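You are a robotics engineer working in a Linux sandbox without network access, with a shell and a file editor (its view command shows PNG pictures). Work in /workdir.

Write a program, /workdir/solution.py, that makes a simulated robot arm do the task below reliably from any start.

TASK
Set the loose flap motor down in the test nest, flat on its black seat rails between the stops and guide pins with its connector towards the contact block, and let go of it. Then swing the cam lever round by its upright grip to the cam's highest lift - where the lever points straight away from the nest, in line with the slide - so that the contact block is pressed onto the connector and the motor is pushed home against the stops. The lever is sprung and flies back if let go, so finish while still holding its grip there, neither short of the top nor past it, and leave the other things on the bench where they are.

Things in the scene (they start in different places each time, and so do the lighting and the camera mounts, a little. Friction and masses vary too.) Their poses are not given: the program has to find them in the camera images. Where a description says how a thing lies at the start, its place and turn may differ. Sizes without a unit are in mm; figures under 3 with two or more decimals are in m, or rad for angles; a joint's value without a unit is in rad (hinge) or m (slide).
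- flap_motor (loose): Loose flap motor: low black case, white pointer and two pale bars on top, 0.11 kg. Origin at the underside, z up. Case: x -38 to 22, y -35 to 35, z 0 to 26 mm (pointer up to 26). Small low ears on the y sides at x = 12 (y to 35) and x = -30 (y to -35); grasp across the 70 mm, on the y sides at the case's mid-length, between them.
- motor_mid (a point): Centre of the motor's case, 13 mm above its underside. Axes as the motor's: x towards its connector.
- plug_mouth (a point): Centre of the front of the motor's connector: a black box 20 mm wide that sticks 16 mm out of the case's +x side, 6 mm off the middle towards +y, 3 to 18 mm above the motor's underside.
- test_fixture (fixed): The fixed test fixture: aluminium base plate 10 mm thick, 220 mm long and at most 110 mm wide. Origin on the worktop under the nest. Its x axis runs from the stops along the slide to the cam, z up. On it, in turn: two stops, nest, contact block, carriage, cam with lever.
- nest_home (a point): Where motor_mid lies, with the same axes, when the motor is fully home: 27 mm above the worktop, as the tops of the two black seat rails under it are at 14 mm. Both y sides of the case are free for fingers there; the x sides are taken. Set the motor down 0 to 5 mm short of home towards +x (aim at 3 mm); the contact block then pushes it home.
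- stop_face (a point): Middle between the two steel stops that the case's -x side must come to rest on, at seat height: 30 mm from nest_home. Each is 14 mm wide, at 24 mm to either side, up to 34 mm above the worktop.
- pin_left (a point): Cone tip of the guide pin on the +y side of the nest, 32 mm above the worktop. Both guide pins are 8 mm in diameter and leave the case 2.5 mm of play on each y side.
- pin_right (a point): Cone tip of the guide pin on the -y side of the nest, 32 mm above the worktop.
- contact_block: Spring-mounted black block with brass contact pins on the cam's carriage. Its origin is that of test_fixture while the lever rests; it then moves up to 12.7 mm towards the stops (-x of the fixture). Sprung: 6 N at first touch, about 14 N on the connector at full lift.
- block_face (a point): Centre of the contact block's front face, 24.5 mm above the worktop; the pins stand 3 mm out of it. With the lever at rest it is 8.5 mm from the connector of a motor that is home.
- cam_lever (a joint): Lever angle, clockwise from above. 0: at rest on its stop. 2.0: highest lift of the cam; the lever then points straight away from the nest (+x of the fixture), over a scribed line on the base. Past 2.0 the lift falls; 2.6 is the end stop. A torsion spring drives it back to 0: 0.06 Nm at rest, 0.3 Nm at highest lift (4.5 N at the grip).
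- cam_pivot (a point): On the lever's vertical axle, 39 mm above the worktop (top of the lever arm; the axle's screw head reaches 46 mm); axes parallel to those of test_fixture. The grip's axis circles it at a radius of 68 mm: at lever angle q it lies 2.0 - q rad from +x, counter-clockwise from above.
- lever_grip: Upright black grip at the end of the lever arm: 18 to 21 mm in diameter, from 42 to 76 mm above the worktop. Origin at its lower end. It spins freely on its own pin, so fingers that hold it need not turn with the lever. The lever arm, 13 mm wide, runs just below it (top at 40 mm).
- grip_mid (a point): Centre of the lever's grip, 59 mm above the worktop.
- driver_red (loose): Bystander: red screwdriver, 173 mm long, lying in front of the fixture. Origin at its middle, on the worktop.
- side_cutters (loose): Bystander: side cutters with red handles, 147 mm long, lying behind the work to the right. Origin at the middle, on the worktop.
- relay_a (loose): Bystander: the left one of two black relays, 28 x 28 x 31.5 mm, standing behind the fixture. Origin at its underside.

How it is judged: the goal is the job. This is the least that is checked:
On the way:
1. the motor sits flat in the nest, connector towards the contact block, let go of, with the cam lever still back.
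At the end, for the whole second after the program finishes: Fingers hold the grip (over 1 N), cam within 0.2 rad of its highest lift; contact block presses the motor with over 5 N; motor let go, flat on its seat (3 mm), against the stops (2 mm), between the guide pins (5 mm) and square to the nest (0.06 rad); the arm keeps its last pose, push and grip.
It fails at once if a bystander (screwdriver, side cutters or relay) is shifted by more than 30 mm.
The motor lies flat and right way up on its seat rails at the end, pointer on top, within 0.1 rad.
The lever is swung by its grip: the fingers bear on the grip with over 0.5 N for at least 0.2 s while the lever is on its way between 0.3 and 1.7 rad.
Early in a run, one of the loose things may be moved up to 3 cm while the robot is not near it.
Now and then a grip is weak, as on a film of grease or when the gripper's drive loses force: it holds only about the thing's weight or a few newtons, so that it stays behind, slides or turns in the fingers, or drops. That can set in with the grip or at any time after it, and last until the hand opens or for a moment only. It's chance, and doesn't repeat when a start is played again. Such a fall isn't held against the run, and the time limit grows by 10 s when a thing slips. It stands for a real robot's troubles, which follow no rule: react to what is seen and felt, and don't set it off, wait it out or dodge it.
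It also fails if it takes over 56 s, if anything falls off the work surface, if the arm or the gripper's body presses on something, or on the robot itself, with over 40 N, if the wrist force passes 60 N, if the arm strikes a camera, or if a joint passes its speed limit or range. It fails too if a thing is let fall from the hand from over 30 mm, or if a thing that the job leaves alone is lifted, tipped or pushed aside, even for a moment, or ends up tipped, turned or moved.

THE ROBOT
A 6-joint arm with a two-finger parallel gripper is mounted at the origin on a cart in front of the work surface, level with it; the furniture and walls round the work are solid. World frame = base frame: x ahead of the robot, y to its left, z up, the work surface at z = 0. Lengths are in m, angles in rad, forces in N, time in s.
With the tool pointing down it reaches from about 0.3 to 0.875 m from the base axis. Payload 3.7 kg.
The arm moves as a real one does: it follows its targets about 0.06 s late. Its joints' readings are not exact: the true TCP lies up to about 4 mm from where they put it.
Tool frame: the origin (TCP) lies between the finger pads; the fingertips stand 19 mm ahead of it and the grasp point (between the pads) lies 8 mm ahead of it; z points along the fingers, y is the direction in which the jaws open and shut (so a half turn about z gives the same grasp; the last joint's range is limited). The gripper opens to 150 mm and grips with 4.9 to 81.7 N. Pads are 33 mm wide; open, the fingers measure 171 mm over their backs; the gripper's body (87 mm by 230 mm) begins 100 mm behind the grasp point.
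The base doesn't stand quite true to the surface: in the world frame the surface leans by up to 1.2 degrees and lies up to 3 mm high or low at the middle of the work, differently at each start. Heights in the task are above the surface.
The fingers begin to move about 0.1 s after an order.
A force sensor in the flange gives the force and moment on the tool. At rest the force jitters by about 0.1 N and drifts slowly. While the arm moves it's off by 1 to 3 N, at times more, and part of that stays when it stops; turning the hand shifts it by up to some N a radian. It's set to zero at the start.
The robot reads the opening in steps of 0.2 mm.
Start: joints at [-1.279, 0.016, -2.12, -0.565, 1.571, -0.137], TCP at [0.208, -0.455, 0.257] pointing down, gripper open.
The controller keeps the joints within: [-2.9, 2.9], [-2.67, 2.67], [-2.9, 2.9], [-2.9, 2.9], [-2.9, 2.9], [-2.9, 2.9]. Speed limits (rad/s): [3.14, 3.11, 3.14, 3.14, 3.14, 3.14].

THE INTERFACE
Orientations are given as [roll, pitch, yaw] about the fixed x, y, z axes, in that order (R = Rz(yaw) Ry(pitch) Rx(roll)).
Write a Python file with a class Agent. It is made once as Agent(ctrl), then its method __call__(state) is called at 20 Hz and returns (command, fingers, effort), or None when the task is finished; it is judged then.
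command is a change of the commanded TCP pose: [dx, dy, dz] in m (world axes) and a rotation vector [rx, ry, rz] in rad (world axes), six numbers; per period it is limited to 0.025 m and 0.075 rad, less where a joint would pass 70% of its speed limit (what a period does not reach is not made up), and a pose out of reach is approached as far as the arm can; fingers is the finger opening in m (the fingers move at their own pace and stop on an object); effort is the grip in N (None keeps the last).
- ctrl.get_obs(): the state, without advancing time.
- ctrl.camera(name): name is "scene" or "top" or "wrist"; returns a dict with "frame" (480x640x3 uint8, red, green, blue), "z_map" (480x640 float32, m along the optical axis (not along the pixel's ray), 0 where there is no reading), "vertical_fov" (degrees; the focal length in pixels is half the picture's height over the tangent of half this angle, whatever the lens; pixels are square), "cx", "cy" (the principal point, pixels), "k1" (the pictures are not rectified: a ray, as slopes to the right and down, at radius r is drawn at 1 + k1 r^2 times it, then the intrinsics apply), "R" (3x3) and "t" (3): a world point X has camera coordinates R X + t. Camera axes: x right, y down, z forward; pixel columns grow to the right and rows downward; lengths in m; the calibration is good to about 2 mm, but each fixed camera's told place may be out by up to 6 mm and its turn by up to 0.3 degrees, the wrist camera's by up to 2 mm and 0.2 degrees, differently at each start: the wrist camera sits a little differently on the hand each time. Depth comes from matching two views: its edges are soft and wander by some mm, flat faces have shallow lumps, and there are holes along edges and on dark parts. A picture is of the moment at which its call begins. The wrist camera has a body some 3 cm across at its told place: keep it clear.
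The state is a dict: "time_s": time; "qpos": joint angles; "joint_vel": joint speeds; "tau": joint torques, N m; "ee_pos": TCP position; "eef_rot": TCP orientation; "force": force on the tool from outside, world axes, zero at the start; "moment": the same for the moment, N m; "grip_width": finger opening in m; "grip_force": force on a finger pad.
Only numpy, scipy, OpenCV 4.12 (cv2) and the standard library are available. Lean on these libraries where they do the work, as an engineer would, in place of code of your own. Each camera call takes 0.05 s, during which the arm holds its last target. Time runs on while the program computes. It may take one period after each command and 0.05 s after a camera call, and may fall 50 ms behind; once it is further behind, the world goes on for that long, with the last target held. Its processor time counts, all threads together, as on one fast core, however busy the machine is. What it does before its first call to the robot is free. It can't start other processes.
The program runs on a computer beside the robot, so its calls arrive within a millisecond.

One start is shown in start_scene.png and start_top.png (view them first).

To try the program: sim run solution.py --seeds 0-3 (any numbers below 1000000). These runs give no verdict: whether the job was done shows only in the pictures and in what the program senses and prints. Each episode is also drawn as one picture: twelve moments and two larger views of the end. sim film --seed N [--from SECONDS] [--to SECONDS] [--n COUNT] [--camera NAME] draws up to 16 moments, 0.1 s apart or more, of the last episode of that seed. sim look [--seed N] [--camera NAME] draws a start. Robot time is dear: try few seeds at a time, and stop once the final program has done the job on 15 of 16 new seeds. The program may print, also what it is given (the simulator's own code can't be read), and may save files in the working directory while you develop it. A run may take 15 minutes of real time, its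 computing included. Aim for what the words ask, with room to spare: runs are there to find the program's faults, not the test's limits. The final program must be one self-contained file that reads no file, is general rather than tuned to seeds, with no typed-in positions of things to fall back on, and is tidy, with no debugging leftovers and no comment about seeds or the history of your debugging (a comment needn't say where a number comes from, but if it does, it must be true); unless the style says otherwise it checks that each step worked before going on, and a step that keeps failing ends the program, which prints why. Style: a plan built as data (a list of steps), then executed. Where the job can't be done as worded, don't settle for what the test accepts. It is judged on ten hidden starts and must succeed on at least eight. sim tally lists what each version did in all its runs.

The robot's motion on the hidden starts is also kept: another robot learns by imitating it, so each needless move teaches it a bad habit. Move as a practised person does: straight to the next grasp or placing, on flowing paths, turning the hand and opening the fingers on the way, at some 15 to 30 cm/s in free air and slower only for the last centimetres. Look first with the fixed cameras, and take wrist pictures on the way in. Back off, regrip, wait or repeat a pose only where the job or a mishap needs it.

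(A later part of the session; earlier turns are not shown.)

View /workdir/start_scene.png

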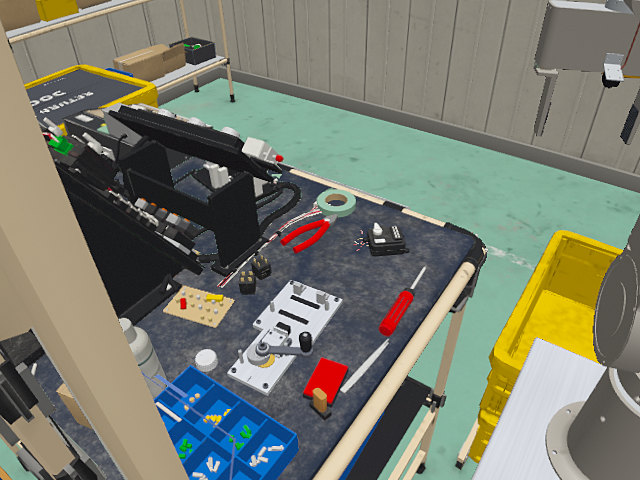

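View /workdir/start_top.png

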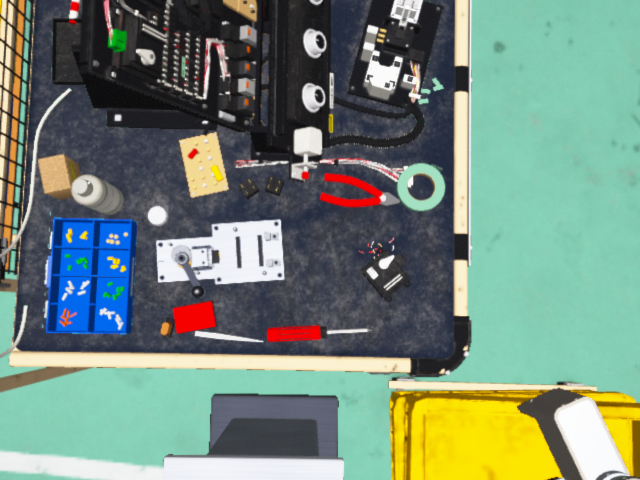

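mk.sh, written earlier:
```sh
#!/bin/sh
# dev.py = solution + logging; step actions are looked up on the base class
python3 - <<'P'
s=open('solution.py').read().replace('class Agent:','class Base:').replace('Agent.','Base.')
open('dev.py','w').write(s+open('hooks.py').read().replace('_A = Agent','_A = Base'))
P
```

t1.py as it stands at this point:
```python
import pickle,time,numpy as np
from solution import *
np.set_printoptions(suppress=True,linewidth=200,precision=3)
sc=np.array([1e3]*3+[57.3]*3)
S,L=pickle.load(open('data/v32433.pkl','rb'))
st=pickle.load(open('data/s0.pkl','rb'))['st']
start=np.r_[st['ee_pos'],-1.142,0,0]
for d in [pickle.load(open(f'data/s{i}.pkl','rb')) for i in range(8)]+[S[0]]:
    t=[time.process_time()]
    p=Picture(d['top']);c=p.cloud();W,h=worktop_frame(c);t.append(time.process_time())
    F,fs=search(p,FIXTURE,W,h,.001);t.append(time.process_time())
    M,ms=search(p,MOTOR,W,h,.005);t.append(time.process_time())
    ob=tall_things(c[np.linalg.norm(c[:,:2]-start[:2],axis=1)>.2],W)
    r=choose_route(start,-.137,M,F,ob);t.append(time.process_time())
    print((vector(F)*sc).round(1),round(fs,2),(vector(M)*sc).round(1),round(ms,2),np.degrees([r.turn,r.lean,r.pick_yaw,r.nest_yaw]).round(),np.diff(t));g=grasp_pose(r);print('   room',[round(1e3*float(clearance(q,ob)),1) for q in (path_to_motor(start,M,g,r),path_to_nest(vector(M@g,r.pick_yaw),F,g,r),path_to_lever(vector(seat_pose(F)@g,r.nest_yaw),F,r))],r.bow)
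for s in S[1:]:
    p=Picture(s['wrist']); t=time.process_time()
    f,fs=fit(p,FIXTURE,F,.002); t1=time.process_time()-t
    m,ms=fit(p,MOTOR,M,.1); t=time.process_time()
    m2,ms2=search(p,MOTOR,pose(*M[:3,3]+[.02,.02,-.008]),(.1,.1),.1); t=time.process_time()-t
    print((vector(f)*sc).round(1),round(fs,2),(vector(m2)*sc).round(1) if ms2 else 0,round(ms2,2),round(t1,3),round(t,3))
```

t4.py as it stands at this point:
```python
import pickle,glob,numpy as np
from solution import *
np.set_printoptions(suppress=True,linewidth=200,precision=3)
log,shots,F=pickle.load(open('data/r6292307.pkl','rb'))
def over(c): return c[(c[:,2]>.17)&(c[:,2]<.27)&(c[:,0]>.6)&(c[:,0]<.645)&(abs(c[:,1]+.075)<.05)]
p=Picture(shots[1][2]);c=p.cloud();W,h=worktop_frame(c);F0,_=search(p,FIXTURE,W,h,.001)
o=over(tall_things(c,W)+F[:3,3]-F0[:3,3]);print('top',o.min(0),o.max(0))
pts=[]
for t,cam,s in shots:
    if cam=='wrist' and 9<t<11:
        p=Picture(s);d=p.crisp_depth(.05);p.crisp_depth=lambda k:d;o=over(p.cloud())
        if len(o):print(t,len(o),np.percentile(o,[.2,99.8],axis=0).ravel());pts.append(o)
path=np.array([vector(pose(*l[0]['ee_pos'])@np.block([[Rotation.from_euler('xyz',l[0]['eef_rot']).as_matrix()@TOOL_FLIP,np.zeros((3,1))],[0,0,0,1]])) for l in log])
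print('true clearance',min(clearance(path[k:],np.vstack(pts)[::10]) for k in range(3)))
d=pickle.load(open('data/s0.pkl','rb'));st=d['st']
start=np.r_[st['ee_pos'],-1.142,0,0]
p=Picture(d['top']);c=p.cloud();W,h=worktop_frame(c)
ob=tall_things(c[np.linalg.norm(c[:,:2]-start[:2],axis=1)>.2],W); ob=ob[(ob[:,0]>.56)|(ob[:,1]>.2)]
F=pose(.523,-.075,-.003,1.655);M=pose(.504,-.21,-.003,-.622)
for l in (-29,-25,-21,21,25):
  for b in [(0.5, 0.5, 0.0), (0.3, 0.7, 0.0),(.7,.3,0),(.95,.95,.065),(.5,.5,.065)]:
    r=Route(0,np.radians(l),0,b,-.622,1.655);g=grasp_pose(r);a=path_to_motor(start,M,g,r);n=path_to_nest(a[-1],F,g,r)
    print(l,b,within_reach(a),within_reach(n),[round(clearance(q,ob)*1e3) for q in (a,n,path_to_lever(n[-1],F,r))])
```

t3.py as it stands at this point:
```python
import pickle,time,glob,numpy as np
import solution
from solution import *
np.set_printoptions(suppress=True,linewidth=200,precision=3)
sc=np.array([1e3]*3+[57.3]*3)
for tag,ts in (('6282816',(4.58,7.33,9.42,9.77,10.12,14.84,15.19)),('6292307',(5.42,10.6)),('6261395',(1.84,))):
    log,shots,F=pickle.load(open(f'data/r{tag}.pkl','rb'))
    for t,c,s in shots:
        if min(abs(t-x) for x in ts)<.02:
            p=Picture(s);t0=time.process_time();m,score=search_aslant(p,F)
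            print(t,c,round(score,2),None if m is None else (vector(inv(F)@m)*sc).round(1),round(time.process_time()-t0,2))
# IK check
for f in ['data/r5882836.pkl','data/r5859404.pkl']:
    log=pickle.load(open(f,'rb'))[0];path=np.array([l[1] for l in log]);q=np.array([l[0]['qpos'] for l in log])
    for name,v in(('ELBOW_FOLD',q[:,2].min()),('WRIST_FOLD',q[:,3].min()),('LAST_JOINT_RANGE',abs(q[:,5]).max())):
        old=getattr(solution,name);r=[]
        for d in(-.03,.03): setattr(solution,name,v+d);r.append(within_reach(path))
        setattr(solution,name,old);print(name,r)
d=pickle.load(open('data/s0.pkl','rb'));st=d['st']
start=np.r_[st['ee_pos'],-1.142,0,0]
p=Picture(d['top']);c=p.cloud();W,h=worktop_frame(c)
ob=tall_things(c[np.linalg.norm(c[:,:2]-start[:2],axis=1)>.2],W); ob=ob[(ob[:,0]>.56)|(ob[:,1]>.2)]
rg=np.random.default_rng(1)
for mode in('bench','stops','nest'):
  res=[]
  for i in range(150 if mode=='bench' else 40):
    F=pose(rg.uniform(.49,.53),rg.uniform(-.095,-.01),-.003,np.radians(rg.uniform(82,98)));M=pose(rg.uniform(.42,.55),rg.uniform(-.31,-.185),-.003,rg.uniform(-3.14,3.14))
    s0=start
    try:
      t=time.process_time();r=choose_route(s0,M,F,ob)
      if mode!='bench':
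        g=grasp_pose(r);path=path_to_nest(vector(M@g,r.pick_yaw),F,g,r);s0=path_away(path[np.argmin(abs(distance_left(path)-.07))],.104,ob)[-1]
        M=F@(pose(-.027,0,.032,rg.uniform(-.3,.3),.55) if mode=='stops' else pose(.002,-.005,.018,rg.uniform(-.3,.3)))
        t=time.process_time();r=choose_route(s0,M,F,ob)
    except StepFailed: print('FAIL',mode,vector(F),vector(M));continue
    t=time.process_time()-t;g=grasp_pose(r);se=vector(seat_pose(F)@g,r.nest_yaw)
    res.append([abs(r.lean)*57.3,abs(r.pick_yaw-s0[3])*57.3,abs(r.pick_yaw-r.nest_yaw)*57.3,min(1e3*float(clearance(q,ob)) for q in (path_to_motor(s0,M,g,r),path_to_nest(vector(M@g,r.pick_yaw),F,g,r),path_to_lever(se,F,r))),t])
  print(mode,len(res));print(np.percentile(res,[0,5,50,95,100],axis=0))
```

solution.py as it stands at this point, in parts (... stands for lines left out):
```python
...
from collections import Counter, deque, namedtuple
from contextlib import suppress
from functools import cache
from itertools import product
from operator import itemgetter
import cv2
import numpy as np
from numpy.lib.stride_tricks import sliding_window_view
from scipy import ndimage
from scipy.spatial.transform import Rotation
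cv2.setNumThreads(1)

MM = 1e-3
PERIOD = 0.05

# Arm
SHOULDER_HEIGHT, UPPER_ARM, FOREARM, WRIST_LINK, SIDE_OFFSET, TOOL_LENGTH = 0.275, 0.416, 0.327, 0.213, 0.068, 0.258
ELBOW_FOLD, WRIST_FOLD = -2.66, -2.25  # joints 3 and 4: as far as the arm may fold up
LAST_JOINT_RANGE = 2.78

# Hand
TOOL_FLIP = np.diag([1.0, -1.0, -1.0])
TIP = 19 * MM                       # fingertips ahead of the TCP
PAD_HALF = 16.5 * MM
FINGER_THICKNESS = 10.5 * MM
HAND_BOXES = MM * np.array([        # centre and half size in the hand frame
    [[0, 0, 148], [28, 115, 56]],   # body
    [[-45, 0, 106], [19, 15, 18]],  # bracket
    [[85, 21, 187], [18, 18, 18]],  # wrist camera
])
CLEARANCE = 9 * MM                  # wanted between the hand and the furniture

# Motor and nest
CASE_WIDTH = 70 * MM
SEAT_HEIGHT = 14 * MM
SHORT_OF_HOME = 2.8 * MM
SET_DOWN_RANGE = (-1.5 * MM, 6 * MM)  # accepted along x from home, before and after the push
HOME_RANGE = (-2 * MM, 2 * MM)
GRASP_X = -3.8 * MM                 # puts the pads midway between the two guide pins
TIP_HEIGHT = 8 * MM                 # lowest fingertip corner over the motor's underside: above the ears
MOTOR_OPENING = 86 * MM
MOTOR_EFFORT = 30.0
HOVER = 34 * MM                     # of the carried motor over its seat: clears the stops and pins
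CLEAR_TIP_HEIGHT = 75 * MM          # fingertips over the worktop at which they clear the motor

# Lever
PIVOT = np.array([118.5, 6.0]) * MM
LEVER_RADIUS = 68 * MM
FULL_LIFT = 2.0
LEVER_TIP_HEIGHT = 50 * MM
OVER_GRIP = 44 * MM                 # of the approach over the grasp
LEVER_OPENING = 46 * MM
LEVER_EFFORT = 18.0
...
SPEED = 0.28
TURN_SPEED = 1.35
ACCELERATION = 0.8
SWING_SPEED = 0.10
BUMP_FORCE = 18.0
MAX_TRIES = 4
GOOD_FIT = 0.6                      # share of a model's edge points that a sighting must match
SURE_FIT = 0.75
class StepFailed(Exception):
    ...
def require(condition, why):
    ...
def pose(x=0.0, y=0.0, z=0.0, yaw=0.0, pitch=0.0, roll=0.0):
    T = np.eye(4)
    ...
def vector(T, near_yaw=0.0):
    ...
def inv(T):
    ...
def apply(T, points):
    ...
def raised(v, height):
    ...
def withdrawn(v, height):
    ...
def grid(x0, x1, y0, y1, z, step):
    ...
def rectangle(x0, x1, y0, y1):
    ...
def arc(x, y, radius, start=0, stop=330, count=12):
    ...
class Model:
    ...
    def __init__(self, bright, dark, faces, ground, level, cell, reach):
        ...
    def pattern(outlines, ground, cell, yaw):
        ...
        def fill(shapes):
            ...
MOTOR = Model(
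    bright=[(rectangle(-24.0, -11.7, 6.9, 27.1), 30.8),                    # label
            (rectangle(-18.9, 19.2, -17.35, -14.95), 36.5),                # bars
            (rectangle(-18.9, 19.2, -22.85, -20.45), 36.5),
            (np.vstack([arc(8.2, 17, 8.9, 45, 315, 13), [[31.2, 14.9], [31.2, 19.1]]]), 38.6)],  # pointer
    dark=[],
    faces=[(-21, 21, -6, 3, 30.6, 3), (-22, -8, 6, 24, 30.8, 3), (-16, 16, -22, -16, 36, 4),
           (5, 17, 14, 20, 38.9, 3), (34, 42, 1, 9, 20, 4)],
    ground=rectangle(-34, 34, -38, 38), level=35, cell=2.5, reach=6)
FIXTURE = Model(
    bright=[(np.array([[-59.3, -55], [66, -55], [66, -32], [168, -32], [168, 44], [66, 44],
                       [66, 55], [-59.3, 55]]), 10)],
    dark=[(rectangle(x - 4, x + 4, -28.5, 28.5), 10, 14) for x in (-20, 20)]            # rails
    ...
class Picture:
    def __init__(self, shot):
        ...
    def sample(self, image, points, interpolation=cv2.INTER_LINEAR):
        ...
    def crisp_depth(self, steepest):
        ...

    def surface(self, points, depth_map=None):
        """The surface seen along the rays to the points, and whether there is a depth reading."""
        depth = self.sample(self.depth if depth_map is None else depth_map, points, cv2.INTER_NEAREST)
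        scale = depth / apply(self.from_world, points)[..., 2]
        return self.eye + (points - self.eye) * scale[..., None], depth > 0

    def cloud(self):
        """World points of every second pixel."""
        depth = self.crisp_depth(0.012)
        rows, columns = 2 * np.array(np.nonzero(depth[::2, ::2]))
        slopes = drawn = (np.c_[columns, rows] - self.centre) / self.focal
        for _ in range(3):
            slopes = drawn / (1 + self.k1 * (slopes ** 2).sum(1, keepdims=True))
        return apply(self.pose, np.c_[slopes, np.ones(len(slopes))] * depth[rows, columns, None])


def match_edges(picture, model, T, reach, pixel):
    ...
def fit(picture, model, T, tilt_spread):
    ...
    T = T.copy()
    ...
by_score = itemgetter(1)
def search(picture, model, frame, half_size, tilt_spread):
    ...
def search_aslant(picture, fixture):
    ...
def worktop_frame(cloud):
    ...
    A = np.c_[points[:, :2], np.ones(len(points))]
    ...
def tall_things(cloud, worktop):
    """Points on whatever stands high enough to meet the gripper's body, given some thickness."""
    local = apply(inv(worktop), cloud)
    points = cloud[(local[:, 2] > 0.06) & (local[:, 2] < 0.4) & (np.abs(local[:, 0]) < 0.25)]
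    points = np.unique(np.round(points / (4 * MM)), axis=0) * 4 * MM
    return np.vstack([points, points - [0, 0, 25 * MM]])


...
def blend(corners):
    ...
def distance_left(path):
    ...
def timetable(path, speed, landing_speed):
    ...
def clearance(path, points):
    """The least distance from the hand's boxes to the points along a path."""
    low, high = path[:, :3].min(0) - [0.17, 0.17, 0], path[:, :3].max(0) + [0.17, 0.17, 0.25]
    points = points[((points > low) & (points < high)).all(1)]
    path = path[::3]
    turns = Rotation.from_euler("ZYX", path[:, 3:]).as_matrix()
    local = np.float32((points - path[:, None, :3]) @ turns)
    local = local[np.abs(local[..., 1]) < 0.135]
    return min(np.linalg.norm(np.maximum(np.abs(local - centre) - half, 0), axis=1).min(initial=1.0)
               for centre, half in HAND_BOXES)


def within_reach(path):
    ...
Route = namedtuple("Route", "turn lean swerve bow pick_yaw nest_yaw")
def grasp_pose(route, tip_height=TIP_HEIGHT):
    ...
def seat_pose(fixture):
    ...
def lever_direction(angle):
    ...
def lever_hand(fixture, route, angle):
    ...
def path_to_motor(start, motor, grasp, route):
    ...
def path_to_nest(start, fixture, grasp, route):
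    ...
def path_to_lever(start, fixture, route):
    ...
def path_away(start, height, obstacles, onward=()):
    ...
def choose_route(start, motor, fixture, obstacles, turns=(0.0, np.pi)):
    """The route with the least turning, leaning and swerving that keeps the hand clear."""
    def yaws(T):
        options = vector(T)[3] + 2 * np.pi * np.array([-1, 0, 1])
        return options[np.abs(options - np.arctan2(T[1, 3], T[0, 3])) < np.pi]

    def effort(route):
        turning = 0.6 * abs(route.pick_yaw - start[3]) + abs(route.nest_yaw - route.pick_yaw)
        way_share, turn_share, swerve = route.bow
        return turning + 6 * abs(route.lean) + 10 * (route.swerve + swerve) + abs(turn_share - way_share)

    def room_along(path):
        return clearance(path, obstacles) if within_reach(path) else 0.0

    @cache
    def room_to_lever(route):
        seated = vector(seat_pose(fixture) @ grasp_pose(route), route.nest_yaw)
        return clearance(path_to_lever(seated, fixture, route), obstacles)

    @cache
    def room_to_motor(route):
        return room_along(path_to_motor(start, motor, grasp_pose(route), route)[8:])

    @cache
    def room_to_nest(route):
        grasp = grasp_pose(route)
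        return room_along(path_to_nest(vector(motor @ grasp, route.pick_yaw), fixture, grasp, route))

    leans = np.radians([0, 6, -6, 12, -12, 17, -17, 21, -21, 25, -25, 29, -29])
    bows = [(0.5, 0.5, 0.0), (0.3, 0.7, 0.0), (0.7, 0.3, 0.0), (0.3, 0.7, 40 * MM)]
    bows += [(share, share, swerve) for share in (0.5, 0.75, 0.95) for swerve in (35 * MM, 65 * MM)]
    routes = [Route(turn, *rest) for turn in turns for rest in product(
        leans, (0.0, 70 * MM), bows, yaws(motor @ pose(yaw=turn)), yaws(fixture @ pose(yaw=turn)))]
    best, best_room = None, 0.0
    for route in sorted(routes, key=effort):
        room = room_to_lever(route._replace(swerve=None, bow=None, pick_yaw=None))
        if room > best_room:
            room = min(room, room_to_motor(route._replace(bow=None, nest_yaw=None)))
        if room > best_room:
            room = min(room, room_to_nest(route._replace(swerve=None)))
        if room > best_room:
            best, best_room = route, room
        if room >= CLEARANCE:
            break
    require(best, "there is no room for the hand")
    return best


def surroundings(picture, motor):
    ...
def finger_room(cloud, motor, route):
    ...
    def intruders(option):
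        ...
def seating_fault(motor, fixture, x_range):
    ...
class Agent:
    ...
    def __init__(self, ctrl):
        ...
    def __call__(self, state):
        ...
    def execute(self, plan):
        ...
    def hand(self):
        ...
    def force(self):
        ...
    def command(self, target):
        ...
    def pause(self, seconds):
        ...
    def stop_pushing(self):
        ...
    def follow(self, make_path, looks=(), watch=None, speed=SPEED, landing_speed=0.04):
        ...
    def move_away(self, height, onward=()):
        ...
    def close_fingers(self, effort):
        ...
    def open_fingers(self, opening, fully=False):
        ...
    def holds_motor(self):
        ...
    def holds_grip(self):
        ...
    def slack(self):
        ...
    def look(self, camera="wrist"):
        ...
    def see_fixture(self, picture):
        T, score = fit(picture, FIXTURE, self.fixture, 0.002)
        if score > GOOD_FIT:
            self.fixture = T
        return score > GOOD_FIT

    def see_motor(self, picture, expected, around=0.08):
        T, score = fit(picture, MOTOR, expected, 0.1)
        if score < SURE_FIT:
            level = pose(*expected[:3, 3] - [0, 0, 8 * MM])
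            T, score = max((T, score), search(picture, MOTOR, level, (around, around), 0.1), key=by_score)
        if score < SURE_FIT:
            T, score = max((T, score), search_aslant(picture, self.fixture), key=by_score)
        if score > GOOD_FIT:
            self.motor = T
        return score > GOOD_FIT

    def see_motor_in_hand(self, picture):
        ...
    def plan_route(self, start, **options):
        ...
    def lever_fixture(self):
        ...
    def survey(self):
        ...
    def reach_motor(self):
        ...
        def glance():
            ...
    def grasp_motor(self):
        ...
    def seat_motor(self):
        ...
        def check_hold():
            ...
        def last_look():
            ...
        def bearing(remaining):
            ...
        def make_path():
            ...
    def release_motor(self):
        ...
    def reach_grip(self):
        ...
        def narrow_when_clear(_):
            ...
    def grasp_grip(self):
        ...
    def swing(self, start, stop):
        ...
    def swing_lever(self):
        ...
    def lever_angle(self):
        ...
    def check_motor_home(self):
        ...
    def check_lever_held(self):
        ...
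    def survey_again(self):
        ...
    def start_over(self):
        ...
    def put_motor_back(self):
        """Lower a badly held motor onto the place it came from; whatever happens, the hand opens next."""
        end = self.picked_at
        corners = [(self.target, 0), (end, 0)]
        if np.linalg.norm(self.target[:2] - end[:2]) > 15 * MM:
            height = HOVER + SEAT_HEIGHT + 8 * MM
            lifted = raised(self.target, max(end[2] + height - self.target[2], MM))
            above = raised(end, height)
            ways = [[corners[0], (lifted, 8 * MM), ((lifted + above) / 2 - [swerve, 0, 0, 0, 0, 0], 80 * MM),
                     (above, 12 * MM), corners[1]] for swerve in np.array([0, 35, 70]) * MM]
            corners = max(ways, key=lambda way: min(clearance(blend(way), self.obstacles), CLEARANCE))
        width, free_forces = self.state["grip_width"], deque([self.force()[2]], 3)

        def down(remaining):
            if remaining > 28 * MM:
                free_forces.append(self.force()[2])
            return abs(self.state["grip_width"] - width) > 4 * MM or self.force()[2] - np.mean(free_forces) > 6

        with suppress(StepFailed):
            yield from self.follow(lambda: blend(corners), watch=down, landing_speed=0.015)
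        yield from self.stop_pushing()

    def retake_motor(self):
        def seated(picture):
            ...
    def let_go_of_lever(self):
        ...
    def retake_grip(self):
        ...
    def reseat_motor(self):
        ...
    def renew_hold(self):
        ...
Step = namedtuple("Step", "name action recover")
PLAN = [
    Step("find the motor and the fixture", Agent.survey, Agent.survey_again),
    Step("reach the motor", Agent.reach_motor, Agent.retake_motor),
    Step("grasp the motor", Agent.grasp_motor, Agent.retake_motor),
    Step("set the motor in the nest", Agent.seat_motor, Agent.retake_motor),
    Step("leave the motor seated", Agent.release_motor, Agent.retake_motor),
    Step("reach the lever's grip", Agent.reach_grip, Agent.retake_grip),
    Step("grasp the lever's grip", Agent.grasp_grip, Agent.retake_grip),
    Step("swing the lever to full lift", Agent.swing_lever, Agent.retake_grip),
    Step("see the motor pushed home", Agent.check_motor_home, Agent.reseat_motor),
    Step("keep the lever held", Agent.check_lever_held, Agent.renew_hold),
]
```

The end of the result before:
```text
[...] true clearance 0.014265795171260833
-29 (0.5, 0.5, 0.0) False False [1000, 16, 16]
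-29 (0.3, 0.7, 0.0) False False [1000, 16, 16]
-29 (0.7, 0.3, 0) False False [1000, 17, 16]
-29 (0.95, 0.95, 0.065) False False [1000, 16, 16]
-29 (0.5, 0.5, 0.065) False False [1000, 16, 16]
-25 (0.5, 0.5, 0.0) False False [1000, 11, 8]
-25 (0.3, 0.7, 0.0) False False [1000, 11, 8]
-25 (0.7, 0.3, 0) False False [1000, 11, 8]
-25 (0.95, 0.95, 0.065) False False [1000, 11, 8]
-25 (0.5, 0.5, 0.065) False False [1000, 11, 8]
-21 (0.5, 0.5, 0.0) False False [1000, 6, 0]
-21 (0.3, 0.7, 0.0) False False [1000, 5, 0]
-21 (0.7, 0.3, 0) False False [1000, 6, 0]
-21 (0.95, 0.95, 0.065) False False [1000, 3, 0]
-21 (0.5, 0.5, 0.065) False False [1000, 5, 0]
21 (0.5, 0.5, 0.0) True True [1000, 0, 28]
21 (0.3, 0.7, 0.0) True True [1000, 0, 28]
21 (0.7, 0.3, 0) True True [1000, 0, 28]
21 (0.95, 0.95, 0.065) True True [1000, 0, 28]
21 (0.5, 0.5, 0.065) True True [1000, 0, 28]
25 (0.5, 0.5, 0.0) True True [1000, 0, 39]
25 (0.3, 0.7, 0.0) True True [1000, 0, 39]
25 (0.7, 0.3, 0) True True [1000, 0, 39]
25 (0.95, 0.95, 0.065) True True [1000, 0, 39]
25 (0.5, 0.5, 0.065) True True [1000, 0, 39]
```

```bash
cd /workdir; python3 - <<'E'
s=open('solution.py').read()
def rep(a,b):
    global s
    assert s.count(a)==1,a
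    s=s.replace(a,b)
def between(a,b,new):
    global s
    i=s.index(a); j=s.index(b,i) if b else len(s)
    s=s[:i]+new+s[j:]
rep('''    def cloud(self):
        """World points of every second pixel."""
        depth = self.crisp_depth(0.012)
''','''    def stepped_depth(self):
        """The depth map with its soft edges made into steps, holes along them going to the near side."""
        depth, window = cv2.medianBlur(self.depth, 3), np.ones((7, 7), np.uint8)
        near, far = cv2.erode(np.where(depth > 0, depth, np.inf), window), cv2.dilate(depth, window)
        return np.where(far - near > 40 * MM, np.where(depth < (near + far) / 2, near, far), depth)

    def cloud(self):
        """World points of every second pixel."""
        depth = self.stepped_depth()
''')
rep("WRIST_FOLD = -2.66, -2.25","WRIST_FOLD = -2.65, -2.45")
rep('''        if score > GOOD_FIT:
            self.fixture = T
''','''        if score > GOOD_FIT:
            self.obstacles = self.obstacles + T[:3, 3] - self.fixture[:3, 3]  # they share the top camera's error
            self.fixture = T
''')
rep('''        corners = [(self.target, 0), (end, 0)]
        if np''','''        corners, speed = [(self.target, 0), (end, 0)], 0.04
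        if np''')
rep("            height = HOVER + SEAT_HEIGHT + 8 * MM\n","            height, speed = HOVER + SEAT_HEIGHT + 8 * MM, 0.2\n")
rep('''            if remaining > 28 * MM:
                free_forces.append(self.force()[2])
''','''            if remaining > 28 * MM:
                free_forces.append(self.force()[2])
            else:
                self.effort = LIGHT_EFFORT
''')
rep("watch=down, landing_speed=0.015)","watch=down, speed=speed, landing_speed=0.015)")
rep("MOTOR_EFFORT = 30.0\n","MOTOR_EFFORT = 30.0\nLIGHT_EFFORT = 10.0                 # lets the motor give in the fingers if it lands early\n")
open('solution.py','w').write(s)
E
sed -i 's/p.crisp_depth=lambda k:d/p.stepped_depth=lambda:d/' t4.py; export OMP_NUM_THREADS=1 OPENBLAS_NUM_THREADS=1; python3 t4.py | head -4; cat > t5.py <<'E'
import pickle,glob,numpy as np
from solution import *
np.set_printoptions(suppress=True,linewidth=200,precision=3)
for i in range(8):
    p=Picture(pickle.load(open(f'data/s{i}.pkl','rb'))['top']);c=p.cloud();W,h=worktop_frame(c);o=tall_things(c,W)
    a=o[(o[:,2]>.15)&(o[:,0]>.58)&(o[:,0]<.64)&(abs(o[:,1]+.075)<.06)];print(len(o),a.min(0),a.max(0), 'strays',o[(o[:,0]>.36)&(o[:,0]<.58)&(o[:,1]>-.36)&(o[:,1]<.18)&(o[:,2]>.09)])
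E
python3 t5.py;  python3 t3.py | tail -22
```

```text
top [ 0.612 -0.095  0.18 ] [ 0.644 -0.051  0.244]
10.6 1174 [ 0.614 -0.093  0.213  0.635 -0.058  0.242]
10.95 3095 [ 0.614 -0.097  0.212  0.635 -0.058  0.241]
true clearance 0.014265795171260833
7580 [ 0.604 -0.1    0.183] [ 0.636 -0.056  0.24 ] strays []
7464 [ 0.612 -0.092  0.187] [ 0.636 -0.056  0.244] strays []
7544 [ 0.612 -0.096  0.191] [ 0.636 -0.052  0.244] strays []
6190 [ 0.608 -0.088  0.175] [ 0.636 -0.044  0.24 ] strays []
6486 [ 0.608 -0.084  0.187] [ 0.636 -0.048  0.236] strays []
7490 [ 0.612 -0.096  0.183] [ 0.636 -0.056  0.244] strays []
7340 [ 0.608 -0.096  0.179] [ 0.636 -0.056  0.24 ] strays []
6250 [ 0.604 -0.1    0.183] [ 0.636 -0.056  0.24 ] strays []
FAIL bench [ 0.523 -0.075 -0.003  1.655  0.     0.   ] [ 0.504 -0.21  -0.003 -0.622  0.     0.   ]
bench 146
[[  0.      0.509   0.56    0.553   0.012]
 [  0.      5.594   6.653   5.603   0.031]
 [ 17.001  54.881  94.582  11.483   0.124]
 [ 25.002 140.732 189.551  18.92    0.563]
 [ 29.002 175.646 203.966  21.457   1.45 ]]
stops 40
[[ 0.     1.408  0.511  1.618  0.012]
 [ 0.     1.718  1.233  4.756  0.016]
 [17.001 16.495  9.408 11.485  0.066]
 [29.002 45.639 16.65  18.469  0.27 ]
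 [29.002 55.181 17.17  19.009  0.291]]
FAIL nest [ 0.525 -0.078 -0.003  1.705  0.     0.   ] [ 0.53  -0.076  0.015  1.448  0.     0.   ]
FAIL nest [ 0.521 -0.059 -0.003  1.697  0.     0.   ] [ 0.534 -0.265 -0.003 -0.88   0.     0.   ]
FAIL nest [ 0.528 -0.052 -0.003  1.558  0.     0.   ] [ 0.533 -0.051  0.015  1.301  0.     0.   ]
nest 37
[[  0.      0.539   0.351   0.336   0.011]
 [  4.8     1.495   1.92    2.025   0.013]
 [ 25.002  11.979  10.164  10.369   0.072]
 [ 29.002 143.787  16.369  14.27    0.248]
 [ 29.002 153.527  16.797  19.471   0.44 ]]
```

```bash
cd /workdir; python3 - <<'E'
s=open('solution.py').read()
def rep(a,b):
    global s
    assert s.count(a)==1,a
    s=s.replace(a,b)
rep("points - [0, 0, 25 * MM]","points - [0, 0, 12 * MM]")
rep("CLEARANCE = 9 * MM ","CLEARANCE = 7 * MM ")
rep("for swerve in (35 * MM, 65 * MM)]","for swerve in (35 * MM, 65 * MM)]\n    bows += [(0.7, 0.7, 100 * MM), (0.9, 0.9, 100 * MM)]")
rep('''    points = points[((points > low) & (points < high)).all(1)]
''','''    points = np.float32(points[((points > low) & (points < high)).all(1)])
''')
rep('''    path = path[::3]
    turns = Rotation.from_euler("ZYX", path[:, 3:]).as_matrix()
    local = np.float32((points - path[:, None, :3]) @ turns)
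    local = local[np.abs(local[..., 1]) < 0.135]
''','''    path = np.float32(path[::3])
    local = (points - path[:, None, :3]) @ np.float32(Rotation.from_euler("ZYX", path[:, 3:]).as_matrix())
    local = local[(np.abs(local[..., 0]) < 0.12) & (np.abs(local[..., 1]) < 0.135)]
''')
open('solution.py','w').write(s)
s=open('t3.py').read()
s=s[:s.index("for tag,ts")]+s[s.index("d=pickle.load(open('data/s0"):]
s=s.replace("150 if","300 if").replace("    res.append(","    res.append(")
open('t3.py','w').write(s)
E
export OMP_NUM_THREADS=1 OPENBLAS_NUM_THREADS=1; python3 t3.py
```

```text
FAIL bench [ 0.526 -0.059 -0.003  1.596  0.     0.   ] [ 0.423 -0.226 -0.003  2.632  0.     0.   ]
FAIL bench [ 0.525 -0.037 -0.003  1.597  0.     0.   ] [ 0.549 -0.23  -0.003 -0.694  0.     0.   ]
bench 298
[[  0.      0.17    0.56    0.345   0.009]
 [  0.      4.264   5.973   7.16    0.02 ]
 [ 17.001  53.31   86.405  10.039   0.089]
 [ 25.002 138.221 171.929  17.174   0.41 ]
 [ 29.002 184.338 207.866  21.125   1.09 ]]
FAIL stops [ 0.521 -0.091 -0.003  1.679  0.     0.   ] [ 0.524 -0.118  0.029  1.396  0.55   0.   ]
stops 39
[[ 0.     0.576  0.005  7.174  0.009]
 [ 0.     4.137  0.373  7.776  0.012]
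 [12.001 16.435  6.414 10.69   0.046]
 [25.402 52.564 15.935 19.852  0.169]
 [29.002 58.5   16.328 21.709  0.244]]
nest 40
[[  0.      0.924   0.035   0.      0.01 ]
 [  0.      1.645   0.663   7.006   0.017]
 [ 19.001  14.364   6.635   9.578   0.069]
 [ 29.002 146.616  14.918  14.606   0.193]
 [ 29.002 168.609  16.035  15.431   0.225]]
```

```bash
cd /workdir; ./mk.sh; sim run dev.py --seeds 100-109 | grep -v -E ' fix |  grasp |mot .* True| > |drawn'
```

```bash
cd /workdir; sed -n '1,80p;330,1100p' solution.py | head -420
```

```text
seed 100: ran (11.86 s, 0.46 s of it while the program computed)
  peaks (forces smoothed over 0.04 s; joint_speed as a share of its limit): {'wrist_N': 15.87, 'joint_speed': 0.55}
  printed:
       ROUTE [  0. -29. -52.  94.] (0.5, 0.5, 0.0)
       seat 2.8 -0.3 14.0 0.3 -0.4 0.3
       seat 0.3 -0.6 13.9 0.1 -0.0 -0.0
    10.6 s: done, holding the lever at full lift.
      log 6888683
seed 101: ran (11.47 s, 0.07 s of it while the program computed)
  peaks (forces smoothed over 0.04 s; joint_speed as a share of its limit): {'wrist_N': 12.35, 'joint_speed': 0.47}
  printed:
       ROUTE [  0. -12. -52.  90.] (0.5, 0.5, 0.0)
       seat 2.1 -0.5 13.9 0.0 -0.1 0.5
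       seat 0.6 -0.9 13.7 -0.3 -0.0 -0.0
    10.2 s: done, holding the lever at full lift.
      log 6883656
seed 102: ran (10.39 s, 0.14 s of it while the program computed)
  peaks (forces smoothed over 0.04 s; joint_speed as a share of its limit): {'wrist_N': 14.81, 'joint_speed': 0.55}
  printed:
       ROUTE [ 180.    6. -134.  -89.] (0.95, 0.95, 0.035)
       seat 2.8 0.0 13.8 0.2 0.3 -0.2
       seat 0.1 -0.0 11.6 -0.3 -0.0 0.0
    9.1 s: done, holding the lever at full lift.
      log 6882927
seed 103: ran (10.65 s, 0.05 s of it while the program computed)
  peaks (forces smoothed over 0.04 s; joint_speed as a share of its limit): {'wrist_N': 11.47, 'joint_speed': 0.39}
  printed:
       ROUTE [ 0. -6.  8. 95.] (0.5, 0.5, 0.0)
       seat 2.5 -0.4 13.9 0.0 -0.3 0.3
       seat 0.1 -0.7 13.2 0.2 -0.0 0.0
    9.3 s: done, holding the lever at full lift.
      log 6884338
seed 104: ran (11.12 s, 0.17 s of it while the program computed)
  peaks (forces smoothed over 0.04 s; joint_speed as a share of its limit): {'wrist_N': 16.4, 'joint_speed': 0.61}
  printed:
       ROUTE [180.  12.  27. -95.] (0.5, 0.5, 0.0)
       seat 2.5 -0.7 14.1 -0.0 -0.1 -0.4
       seat 0.4 -0.9 12.8 -0.1 -0.0 -0.0
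    9.8 s: done, holding the lever at full lift.
      log 6914758
seed 105: ran (10.95 s, 0.05 s of it while the program computed)
  peaks (forces smoothed over 0.04 s; joint_speed as a share of its limit): {'wrist_N': 16.34, 'joint_speed': 0.55}
  printed:
       ROUTE [180.   0.  20. -85.] (0.5, 0.5, 0.035)
       seat 2.7 -0.1 13.9 -0.1 0.3 0.0
       seat -0.0 -0.5 14.2 -0.2 0.0 -0.0
    9.7 s: done, holding the lever at full lift.
      log 6912665
seed 106: ran (11.64 s, 0.29 s of it while the program computed)
  peaks (forces smoothed over 0.04 s; joint_speed as a share of its limit): {'wrist_N': 10.16, 'joint_speed': 0.43}
  printed:
       ROUTE [  0.   0. -80.  83.] (0.5, 0.5, 0.0)
       seat 2.5 -0.6 14.0 0.0 0.0 0.2
       seat 0.3 -1.0 12.8 -0.0 -0.0 -0.0
    10.3 s: done, holding the lever at full lift.
      log 6913962
seed 107: ran (10.43 s, 0.13 s of it while the program computed)
  peaks (forces smoothed over 0.04 s; joint_speed as a share of its limit): {'wrist_N': 14.6, 'joint_speed': 0.29}
  printed:
       ROUTE [180.   0. -85. -85.] (0.95, 0.95, 0.035)
       seat 2.3 -0.8 14.0 0.2 -0.0 -0.6
       seat 0.1 -0.7 13.5 -0.2 -0.0 0.0
    9.1 s: done, holding the lever at full lift.
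      log 6918945
seed 108: ran (9.84 s, 0.09 s of it while the program computed)
  peaks (forces smoothed over 0.04 s; joint_speed as a share of its limit): {'wrist_N': 8.66, 'joint_speed': 0.31}
  printed:
       ROUTE [180.   0. -79. -94.] (0.5, 0.5, 0.0)
       seat 2.4 -0.3 14.0 0.2 0.1 0.2
       seat 0.2 -0.7 14.1 0.1 0.0 -0.0
    8.5 s: done, holding the lever at full lift.
      log 6933393
seed 109: ran (11.49 s, 0.09 s of it while the program computed)
  peaks (forces smoothed over 0.04 s; joint_speed as a share of its limit): {'wrist_N': 13.96, 'joint_speed': 0.39}
  printed:
       ROUTE [  0.  12. -68.  85.] (0.95, 0.95, 0.035)
       seat 2.8 -0.3 14.1 0.1 -0.5 0.4
       seat 0.6 -0.8 13.2 -0.0 0.0 0.0
    10.2 s: done, holding the lever at full lift.
      log 6938074
10 run
```

```text
"""Seat the flap motor in the test nest, then swing the cam lever to full lift and hold it.

The job is the list PLAN at the end of this file; Agent executes it step by step.

Poses are 4x4 matrices in the world frame, lengths in m. Frames:
  motor    under the middle of its case, x towards the connector
  fixture  on the worktop under nest_home, x towards the cam
  hand     at the TCP, x as the tool's, z up the fingers (upright when the tool points down)
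Paths are made of hand vectors [x, y, z, yaw, pitch, roll], the yaw not wrapped.
"""
from collections import Counter, deque, namedtuple
from contextlib import suppress
from functools import cache
from itertools import product
from operator import itemgetter

import cv2
import numpy as np
from numpy.lib.stride_tricks import sliding_window_view
from scipy import ndimage
from scipy.spatial.transform import Rotation

cv2.setNumThreads(1)

MM = 1e-3
PERIOD = 0.05

# Arm
SHOULDER_HEIGHT, UPPER_ARM, FOREARM, WRIST_LINK, SIDE_OFFSET, TOOL_LENGTH = 0.275, 0.416, 0.327, 0.213, 0.068, 0.258
ELBOW_FOLD, WRIST_FOLD = -2.65, -2.45  # joints 3 and 4: as far as the arm may fold up
LAST_JOINT_RANGE = 2.78

# Hand
TOOL_FLIP = np.diag([1.0, -1.0, -1.0])
TIP = 19 * MM                       # fingertips ahead of the TCP
PAD_HALF = 16.5 * MM
FINGER_THICKNESS = 10.5 * MM
HAND_BOXES = MM * np.array([        # centre and half size in the hand frame
    [[0, 0, 148], [28, 115, 56]],   # body
    [[-45, 0, 106], [19, 15, 18]],  # bracket
    [[85, 21, 187], [18, 18, 18]],  # wrist camera
])
CLEARANCE = 7 * MM                  # wanted between the hand and the furniture

# Motor and nest
CASE_WIDTH = 70 * MM
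SEAT_HEIGHT = 14 * MM
SHORT_OF_HOME = 2.8 * MM
SET_DOWN_RANGE = (-1.5 * MM, 6 * MM)  # accepted along x from home, before and after the push
HOME_RANGE = (-2 * MM, 2 * MM)
GRASP_X = -3.8 * MM                 # puts the pads midway between the two guide pins
TIP_HEIGHT = 8 * MM                 # lowest fingertip corner over the motor's underside: above the ears
MOTOR_OPENING = 86 * MM
MOTOR_EFFORT = 30.0
LIGHT_EFFORT = 10.0                 # lets the motor give in the fingers if it lands early
HOVER = 34 * MM                     # of the carried motor over its seat: clears the stops and pins
CLEAR_TIP_HEIGHT = 75 * MM          # fingertips over the worktop at which they clear the motor

# Lever
PIVOT = np.array([118.5, 6.0]) * MM
LEVER_RADIUS = 68 * MM
FULL_LIFT = 2.0
LEVER_TIP_HEIGHT = 50 * MM
OVER_GRIP = 44 * MM                 # of the approach over the grasp
LEVER_OPENING = 46 * MM
LEVER_EFFORT = 18.0

# Motion
SPEED = 0.28
TURN_SPEED = 1.35
ACCELERATION = 0.8
SWING_SPEED = 0.10
BUMP_FORCE = 18.0
MAX_TRIES = 4

GOOD_FIT = 0.6                      # share of a model's edge points that a sighting must match
SURE_FIT = 0.75


class StepFailed(Exception):
    image = picture.sample(cv2.blur(picture.paleness, (2, 2)), cells)
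    image[rise > 45 * MM] = np.median(image)
    size = model.patterns.shape[1]
    windows = sliding_window_view(np.pad(image, size // 2, mode="median"), (size, size))
    scores = np.tensordot(windows[places[:, 0], places[:, 1]], model.patterns, axes=((1, 2), (1, 2)))
    best = None, 0.0
    for _ in range(5 if len(places) else 0):
        place, turn = np.unravel_index(np.argmax(scores), scores.shape)
        row, column = places[place]
        scores[np.ix_(np.abs(places - places[place]).max(1) < 4,
                      np.arange(turn - 4, turn + 5) % len(model.yaws))] = -np.inf
        T = frame @ pose(yaw=model.yaws[turn])
        T[:3, 3] = cells[row, column] - model.level * frame[:3, 2]
        faces = apply(T, model.faces)
        touched, valid = picture.surface(faces)
        if valid.sum() < 20:
            continue
        ray = cells[row, column] - picture.eye
        T[:3, 3] += ray * np.median((touched - faces)[valid] @ frame[:3, 2]) / (ray @ frame[:3, 2])
        T, score = fit(picture, model, T, tilt_spread)
        if 0.15 < score < 0.9:
            T, score = fit(picture, model, T, tilt_spread)
        best = max(best, (T, score), key=by_score)
        if best[1] > SURE_FIT:
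            break
    return best


def search_aslant(picture, fixture):
    """Find a motor that has come to rest leaning on the fixture: the largest dark thing standing over it."""
    rays = apply(fixture, grid(-0.14, 0.12, -0.1, 0.1, 45 * MM, 2.5 * MM))
    seen, valid = picture.surface(rays, picture.crisp_depth(0.03))
    height = apply(inv(fixture), seen)[..., 2]
    high = valid & (height > 30 * MM) & (height < 72 * MM) & (picture.sample(picture.paleness, rays) < 100)
    labels, count = ndimage.label(ndimage.binary_closing(high, iterations=2))
    best = None, 0.0
    if count:
        body = seen[high & (labels == 1 + np.argmax(np.bincount(labels.ravel())[1:]))]
        for towards in np.radians(np.arange(0, 360, 45)) if len(body) > 120 else ():
            frame = pose(*body.mean(0), towards + vector(fixture)[3], 0.5) @ pose(z=-25 * MM)
            best = max(best, search(picture, MOTOR, frame, (0.045, 0.045), 0.3), key=by_score)
            if best[1] > 0.7:
                break
    return best


def worktop_frame(cloud):
    """A frame on the worktop's plane, in the middle of the part of it that the arm can reach."""
    radius = np.hypot(cloud[:, 0], cloud[:, 1])
    points = cloud[(np.abs(cloud[:, 2]) < 20 * MM) & (radius > 0.36) & (radius < 0.75)]
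    require(len(points) > 500, "the worktop is not in view")
    A = np.c_[points[:, :2], np.ones(len(points))]
    keep = np.ones(len(points), bool)
    for band in np.array([8, 5, 4, 3, 3, 3]) * MM:
        plane = np.linalg.lstsq(A[keep], points[keep, 2], rcond=None)[0]
        keep = np.abs(points[:, 2] - A @ plane) < band
    low, high = np.percentile(points[keep, :2], [0.5, 99.5], axis=0)
    middle = (low + high) / 2
    return pose(*middle, plane @ [*middle, 1], 0, -plane[0], plane[1]), (high - low) / 2


def tall_things(cloud, worktop):
    """Points on whatever stands high enough to meet the gripper's body, given some thickness."""
    local = apply(inv(worktop), cloud)
    points = cloud[(local[:, 2] > 0.06) & (local[:, 2] < 0.4) & (np.abs(local[:, 0]) < 0.25)]
    points = np.unique(np.round(points / (4 * MM)), axis=0) * 4 * MM
    return np.vstack([points, points - [0, 0, 12 * MM]])


# ---------------------------------------------------------------- paths

def blend(corners):
    """Path through (hand vector, rounding radius) corners; its length in rows depends only on their number."""
    points = np.array([v for v, _ in corners])
    u = np.linspace(0, 1, 16, endpoint=False)[:, None]
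    pieces, start = [], points[0]
    for i in range(1, len(points) - 1):
        ends = []
        for j in (i - 1, i + 1):
            length = np.linalg.norm(points[j, :3] - points[i, :3]) + 1e-9
            share = min(corners[i][1] / length, 0.9 if j in (0, len(points) - 1) else 0.5)
            ends.append(points[i] + share * (points[j] - points[i]))
        pieces += [start + u * (ends[0] - start),
                   (1 - u) ** 2 * ends[0] + 2 * u * (1 - u) * points[i] + u ** 2 * ends[1]]
        start = ends[1]
    return np.vstack(pieces + [np.linspace(start, points[-1], 32)])


def distance_left(path):
    steps = np.linalg.norm(np.diff(path[:, :3], axis=0), axis=1)
    return np.r_[np.cumsum(steps[::-1])[::-1], 0.0]


def timetable(path, speed, landing_speed):
    """The time at each row of a path, from rest to rest, slowing down for bends and for the end."""
    steps = np.diff(path, axis=0) * [1, 1, 1, *[speed / TURN_SPEED] * 3]
    lengths = np.maximum(np.linalg.norm(steps[:, :3], axis=1), np.linalg.norm(steps[:, 3:], axis=1)) + 1e-9
    bend = np.linalg.norm(np.diff(steps / lengths[:, None], axis=0), axis=1) * 2 / (lengths[1:] + lengths[:-1])
    v = np.r_[0, np.sqrt(1.5 * ACCELERATION / (bend + 1e-9)), 0]
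    v = np.minimum(v, np.minimum(speed, landing_speed + 2.5 * np.r_[np.cumsum(lengths[::-1])[::-1], 0]))
    for i in range(len(lengths)):
        v[i + 1] = min(v[i + 1], np.sqrt(v[i] ** 2 + 2 * ACCELERATION * lengths[i]))
    for i in reversed(range(len(lengths))):
        v[i] = min(v[i], np.sqrt(v[i + 1] ** 2 + 2 * ACCELERATION * lengths[i]))
    return np.r_[0, np.cumsum(2 * lengths / (v[1:] + v[:-1]))]


def clearance(path, points):
    """The least distance from the hand's boxes to the points along a path."""
    low, high = path[:, :3].min(0) - [0.17, 0.17, 0], path[:, :3].max(0) + [0.17, 0.17, 0.25]
    points = np.float32(points[((points > low) & (points < high)).all(1)])
    path = np.float32(path[::3])
    local = (points - path[:, None, :3]) @ np.float32(Rotation.from_euler("ZYX", path[:, 3:]).as_matrix())
    local = local[(np.abs(local[..., 0]) < 0.12) & (np.abs(local[..., 1]) < 0.135)]
    return min(np.linalg.norm(np.maximum(np.abs(local - centre) - half, 0), axis=1).min(initial=1.0)
               for centre, half in HAND_BOXES)


def within_reach(path):
    """Whether the arm can follow a path without folding up on itself or winding up its last joint."""
    axes = Rotation.from_euler("ZYX", path[:, 3:]).as_matrix()
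    forward, up = axes[..., 0], axes[..., 2]
    x, y, z = (path[:, :3] + TOOL_LENGTH * up).T
    radius = np.sqrt(x ** 2 + y ** 2 - SIDE_OFFSET ** 2)
    base = np.arctan2(y, x) - np.arctan2(SIDE_OFFSET, radius)
    link = np.cross(np.c_[-np.sin(base), np.cos(base), 0 * base], up)
    slope = np.arctan2(link[:, 0] * np.cos(base) + link[:, 1] * np.sin(base), link[:, 2])
    out, high = radius - WRIST_LINK * np.sin(slope), z - WRIST_LINK * np.cos(slope) - SHOULDER_HEIGHT
    bend = (out ** 2 + high ** 2 - UPPER_ARM ** 2 - FOREARM ** 2) / (2 * UPPER_ARM * FOREARM)
    elbow = -np.arccos(np.clip(bend, -1, 1))
    shoulder = np.arctan2(out, high) + np.arctan2(FOREARM * np.sin(elbow), UPPER_ARM + FOREARM * np.cos(elbow))
    last = np.arctan2((np.cross(forward, link) * up).sum(1), (forward * link).sum(1))
    last += 2 * np.pi * np.round((base - path[:, 3] - last) / (2 * np.pi))
    return (bend.max() < 0.95 and elbow.min() > ELBOW_FOLD and (slope - shoulder + elbow).min() > WRIST_FOLD
            and np.abs(last).max() < LAST_JOINT_RANGE)


# How the motor is taken and carried.
#   turn: of the hand on the motor, 0 or pi
#   lean: of the hand about the jaw axis, to keep its long body from things that overhang the nest
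#   swerve: of the way to the motor, towards the robot
#   bow: of the carry: share of the way, share of the turn, and swerve towards the robot there
#   pick_yaw, nest_yaw: the hand's unwrapped yaw at the two ends of the carry
Route = namedtuple("Route", "turn lean swerve bow pick_yaw nest_yaw")


def grasp_pose(route, tip_height=TIP_HEIGHT):
    """The hand in the motor's frame."""
    x = GRASP_X - 9 * MM * np.tan(route.lean)
    z = tip_height + PAD_HALF * abs(np.sin(route.lean))
    return pose(x, 0, z, pitch=route.lean) @ pose(z=TIP, yaw=route.turn)


def seat_pose(fixture):
    return fixture @ pose(SHORT_OF_HOME, 0, SEAT_HEIGHT)


def lever_direction(angle):
    return np.array([np.cos(FULL_LIFT - angle), np.sin(FULL_LIFT - angle)])


def lever_hand(fixture, route, angle):
    """The hand vector that holds the grip at a lever angle, the jaws across the slide."""
    x, y = PIVOT + LEVER_RADIUS * lever_direction(angle)
    return vector(fixture @ pose(x, y, LEVER_TIP_HEIGHT + TIP, route.turn), route.nest_yaw)


def path_to_motor(start, motor, grasp, route):
    end = vector(motor @ grasp, route.pick_yaw)
    height = np.clip(start[2] - end[2], 50 * MM, 110 * MM)
    above = vector(motor @ pose(z=height) @ grasp, route.pick_yaw)
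    via = (start + above) / 2 - [route.swerve, 0, 0, 0, 0, 0]
    return blend([(start, 0), (via, 50 * MM), (above, height - 42 * MM), (end, 0)])


def path_to_nest(start, fixture, grasp, route):
    end = vector(seat_pose(fixture) @ grasp, route.nest_yaw)
    hover = raised(end, HOVER)
    sag = 45 * MM * np.hypot(*(pose(*start) @ inv(grasp))[:2, 2])  # of a tilted motor's low edge
    lifted = raised(start, max(hover[2] - start[2], 20 * MM) + sag)
    way_share, turn_share, swerve = route.bow
    via = lifted + np.repeat([way_share, turn_share], 3) * (hover - lifted) - [swerve, 0, 0, 0, 0, 0]
    return blend([(start, 0), (lifted, 24 * MM), (via, 80 * MM), (hover, 12 * MM), (end, 0)])


def path_to_lever(start, fixture, route):
    end = lever_hand(fixture, route, 0.0)
    lifted, above = withdrawn(start, 42 * MM), raised(end, OVER_GRIP)
    via = lifted + (above - lifted) * [0.75, 0.2, 0.6, 0.15, 0.15, 0.15]  # out from under the overhang first
    return blend([(start, 0), (lifted, 12 * MM), (via, 30 * MM), (above, 16 * MM), (end, 0)])


def path_away(start, height, obstacles, onward=()):
    """Straight back out of the parts, then on up to a height, towards the robot if need be."""
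    clear = withdrawn(start, max(CLEAR_TIP_HEIGHT + TIP - start[2], MM))
    paths = [blend([(start, 0), (clear, 10 * MM), (clear + [-swerve, 0, 0, 0, 0, 0], 30 * MM),
                    (clear + [-swerve, 0, max(height - clear[2], MM), 0, 0, 0], 60 * MM),
                    *((v, 0) for v in onward)]) for swerve in np.array([0, 25, 50, 75]) * MM]
    return max(paths, key=lambda path: min(clearance(path, obstacles), CLEARANCE))


def choose_route(start, motor, fixture, obstacles, turns=(0.0, np.pi)):
    """The route with the least turning, leaning and swerving that keeps the hand clear."""
    def yaws(T):
        options = vector(T)[3] + 2 * np.pi * np.array([-1, 0, 1])
        return options[np.abs(options - np.arctan2(T[1, 3], T[0, 3])) < np.pi]

    def effort(route):
        turning = 0.6 * abs(route.pick_yaw - start[3]) + abs(route.nest_yaw - route.pick_yaw)
        way_share, turn_share, swerve = route.bow
        return turning + 6 * abs(route.lean) + 10 * (route.swerve + swerve) + abs(turn_share - way_share)

    def room_along(path):
        return clearance(path, obstacles) if within_reach(path) else 0.0

    @cache
    def room_to_lever(route):
        seated = vector(seat_pose(fixture) @ grasp_pose(route), route.nest_yaw)
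        return clearance(path_to_lever(seated, fixture, route), obstacles)

    @cache
    def room_to_motor(route):
        return room_along(path_to_motor(start, motor, grasp_pose(route), route)[8:])

    @cache
    def room_to_nest(route):
        grasp = grasp_pose(route)
        return room_along(path_to_nest(vector(motor @ grasp, route.pick_yaw), fixture, grasp, route))

    leans = np.radians([0, 6, -6, 12, -12, 17, -17, 21, -21, 25, -25, 29, -29])
    bows = [(0.5, 0.5, 0.0), (0.3, 0.7, 0.0), (0.7, 0.3, 0.0), (0.3, 0.7, 40 * MM)]
    bows += [(share, share, swerve) for share in (0.5, 0.75, 0.95) for swerve in (35 * MM, 65 * MM)]
    bows += [(0.7, 0.7, 100 * MM), (0.9, 0.9, 100 * MM)]
    routes = [Route(turn, *rest) for turn in turns for rest in product(
        leans, (0.0, 70 * MM), bows, yaws(motor @ pose(yaw=turn)), yaws(fixture @ pose(yaw=turn)))]
    best, best_room = None, 0.0
    for route in sorted(routes, key=effort):
        room = room_to_lever(route._replace(swerve=None, bow=None, pick_yaw=None))
        if room > best_room:
            room = min(room, room_to_motor(route._replace(bow=None, nest_yaw=None)))
        if room > best_room:
            room = min(room, room_to_nest(route._replace(swerve=None)))
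        if room > best_room:
            best, best_room = route, room
        if room >= CLEARANCE:
            break
    require(best, "there is no room for the hand")
    return best


def surroundings(picture, motor):
    """World points of what lies round the motor."""
    rays = apply(motor, grid(-0.04, 0.04, -0.07, 0.07, 15 * MM, 1.5 * MM))
    seen, valid = picture.surface(rays, picture.crisp_depth(0.016))
    return seen[valid & (apply(inv(motor), seen)[..., 2] < 40 * MM)]


def finger_room(cloud, motor, route):
    """Opening and fingertip height at which the fingers stay off the motor's neighbours."""
    options = [(opening, tip) for tip in TIP_HEIGHT + np.array([0, 3, 6, 9]) * MM
               for opening in (MOTOR_OPENING, MOTOR_OPENING - 6 * MM)]

    def intruders(option):
        x, y, z = apply(inv(motor @ grasp_pose(route, option[1])), cloud).T
        beside = (np.abs(y) > CASE_WIDTH / 2 + 4 * MM) & (np.abs(y) < option[0] / 2 + FINGER_THICKNESS + 2 * MM)
        return max(3, np.sum(beside & (np.abs(x) < PAD_HALF + 2 * MM) & (z > -TIP - 1.5 * MM)))

    return min(options, key=intruders)


def seating_fault(motor, fixture, x_range):
    """What is wrong with the way the motor lies in the nest, or None."""
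    x, y, z, yaw, pitch, roll = vector(inv(fixture) @ motor)
    if (x_range[0] < x < x_range[1] and abs(y) < 4 * MM and z - SEAT_HEIGHT < 2.5 * MM
            and abs(yaw) < 0.06 and np.hypot(pitch, roll) < 0.06):
        return None
    return (f"the motor lies at ({x / MM:.1f}, {y / MM:.1f}, {(z - SEAT_HEIGHT) / MM:.1f}) mm from home, "
            f"turned {yaw:.2f} rad and tilted {np.hypot(pitch, roll):.2f} rad")


# ---------------------------------------------------------------- the robot

class Agent:
    """Steps and moves are generators that yield one command per period."""

    def __init__(self, ctrl):
        self.ctrl = ctrl
        self.state = ctrl.get_obs()
        self.home = self.target = vector(self.hand())
        self.opening, self.effort = self.state["grip_width"], MOTOR_EFFORT
        self.mount = None                                 # the wrist camera in the hand frame
        self.fixture = self.motor = self.obstacles = None
        self.route = None
        self.grasp = self.planned_grasp = None            # the hand in the motor's frame
        self.picked_at = None                             # hand vector at which the motor was taken
        self.jaw_offset = 0.0                             # of the hand from what the camera shows centred in it
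        self.free_force = None                            # force reading before the grip was taken
        self.program = self.execute(PLAN)

    def __call__(self, state):
        self.state = state
        return next(self.program, None)

    def execute(self, plan):
        actions = [step.action for step in plan]
        failures, index = Counter(), 0
        while index < len(plan):
            step = plan[index]
            try:
                yield from step.action(self)
                index += 1
                continue
            except StepFailed as why:
                print(f"{self.state['time_s']:.1f} s: could not {step.name}: {why}")
            failures[index] += 1
            if failures[index] == MAX_TRIES:
                print(f"Giving up after {MAX_TRIES} tries.")
                return
            try:
                index = actions.index((yield from step.recover(self)))
            except StepFailed as why:
                print(f"Giving up, as the recovery failed too: {why}")
                return
        print(f"{self.state['time_s']:.1f} s: done, holding the lever at full lift.")

    # ---- moving

    def hand(self):
        T = np.eye(4)
        T[:3, :3] = Rotation.from_euler("xyz", self.state["eef_rot"]).as_matrix() @ TOOL_FLIP
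        T[:3, 3] = self.state["ee_pos"]
        return T

    def force(self):
        return np.array(self.state["force"])

    def command(self, target):
        """The order that takes the commanded pose to a hand vector, or as near as one period allows."""
        turn = Rotation.from_euler("ZYX", target[3:]) * Rotation.from_euler("ZYX", self.target[3:]).inv()
        change = np.r_[target[:3] - self.target[:3], turn.as_rotvec()]
```

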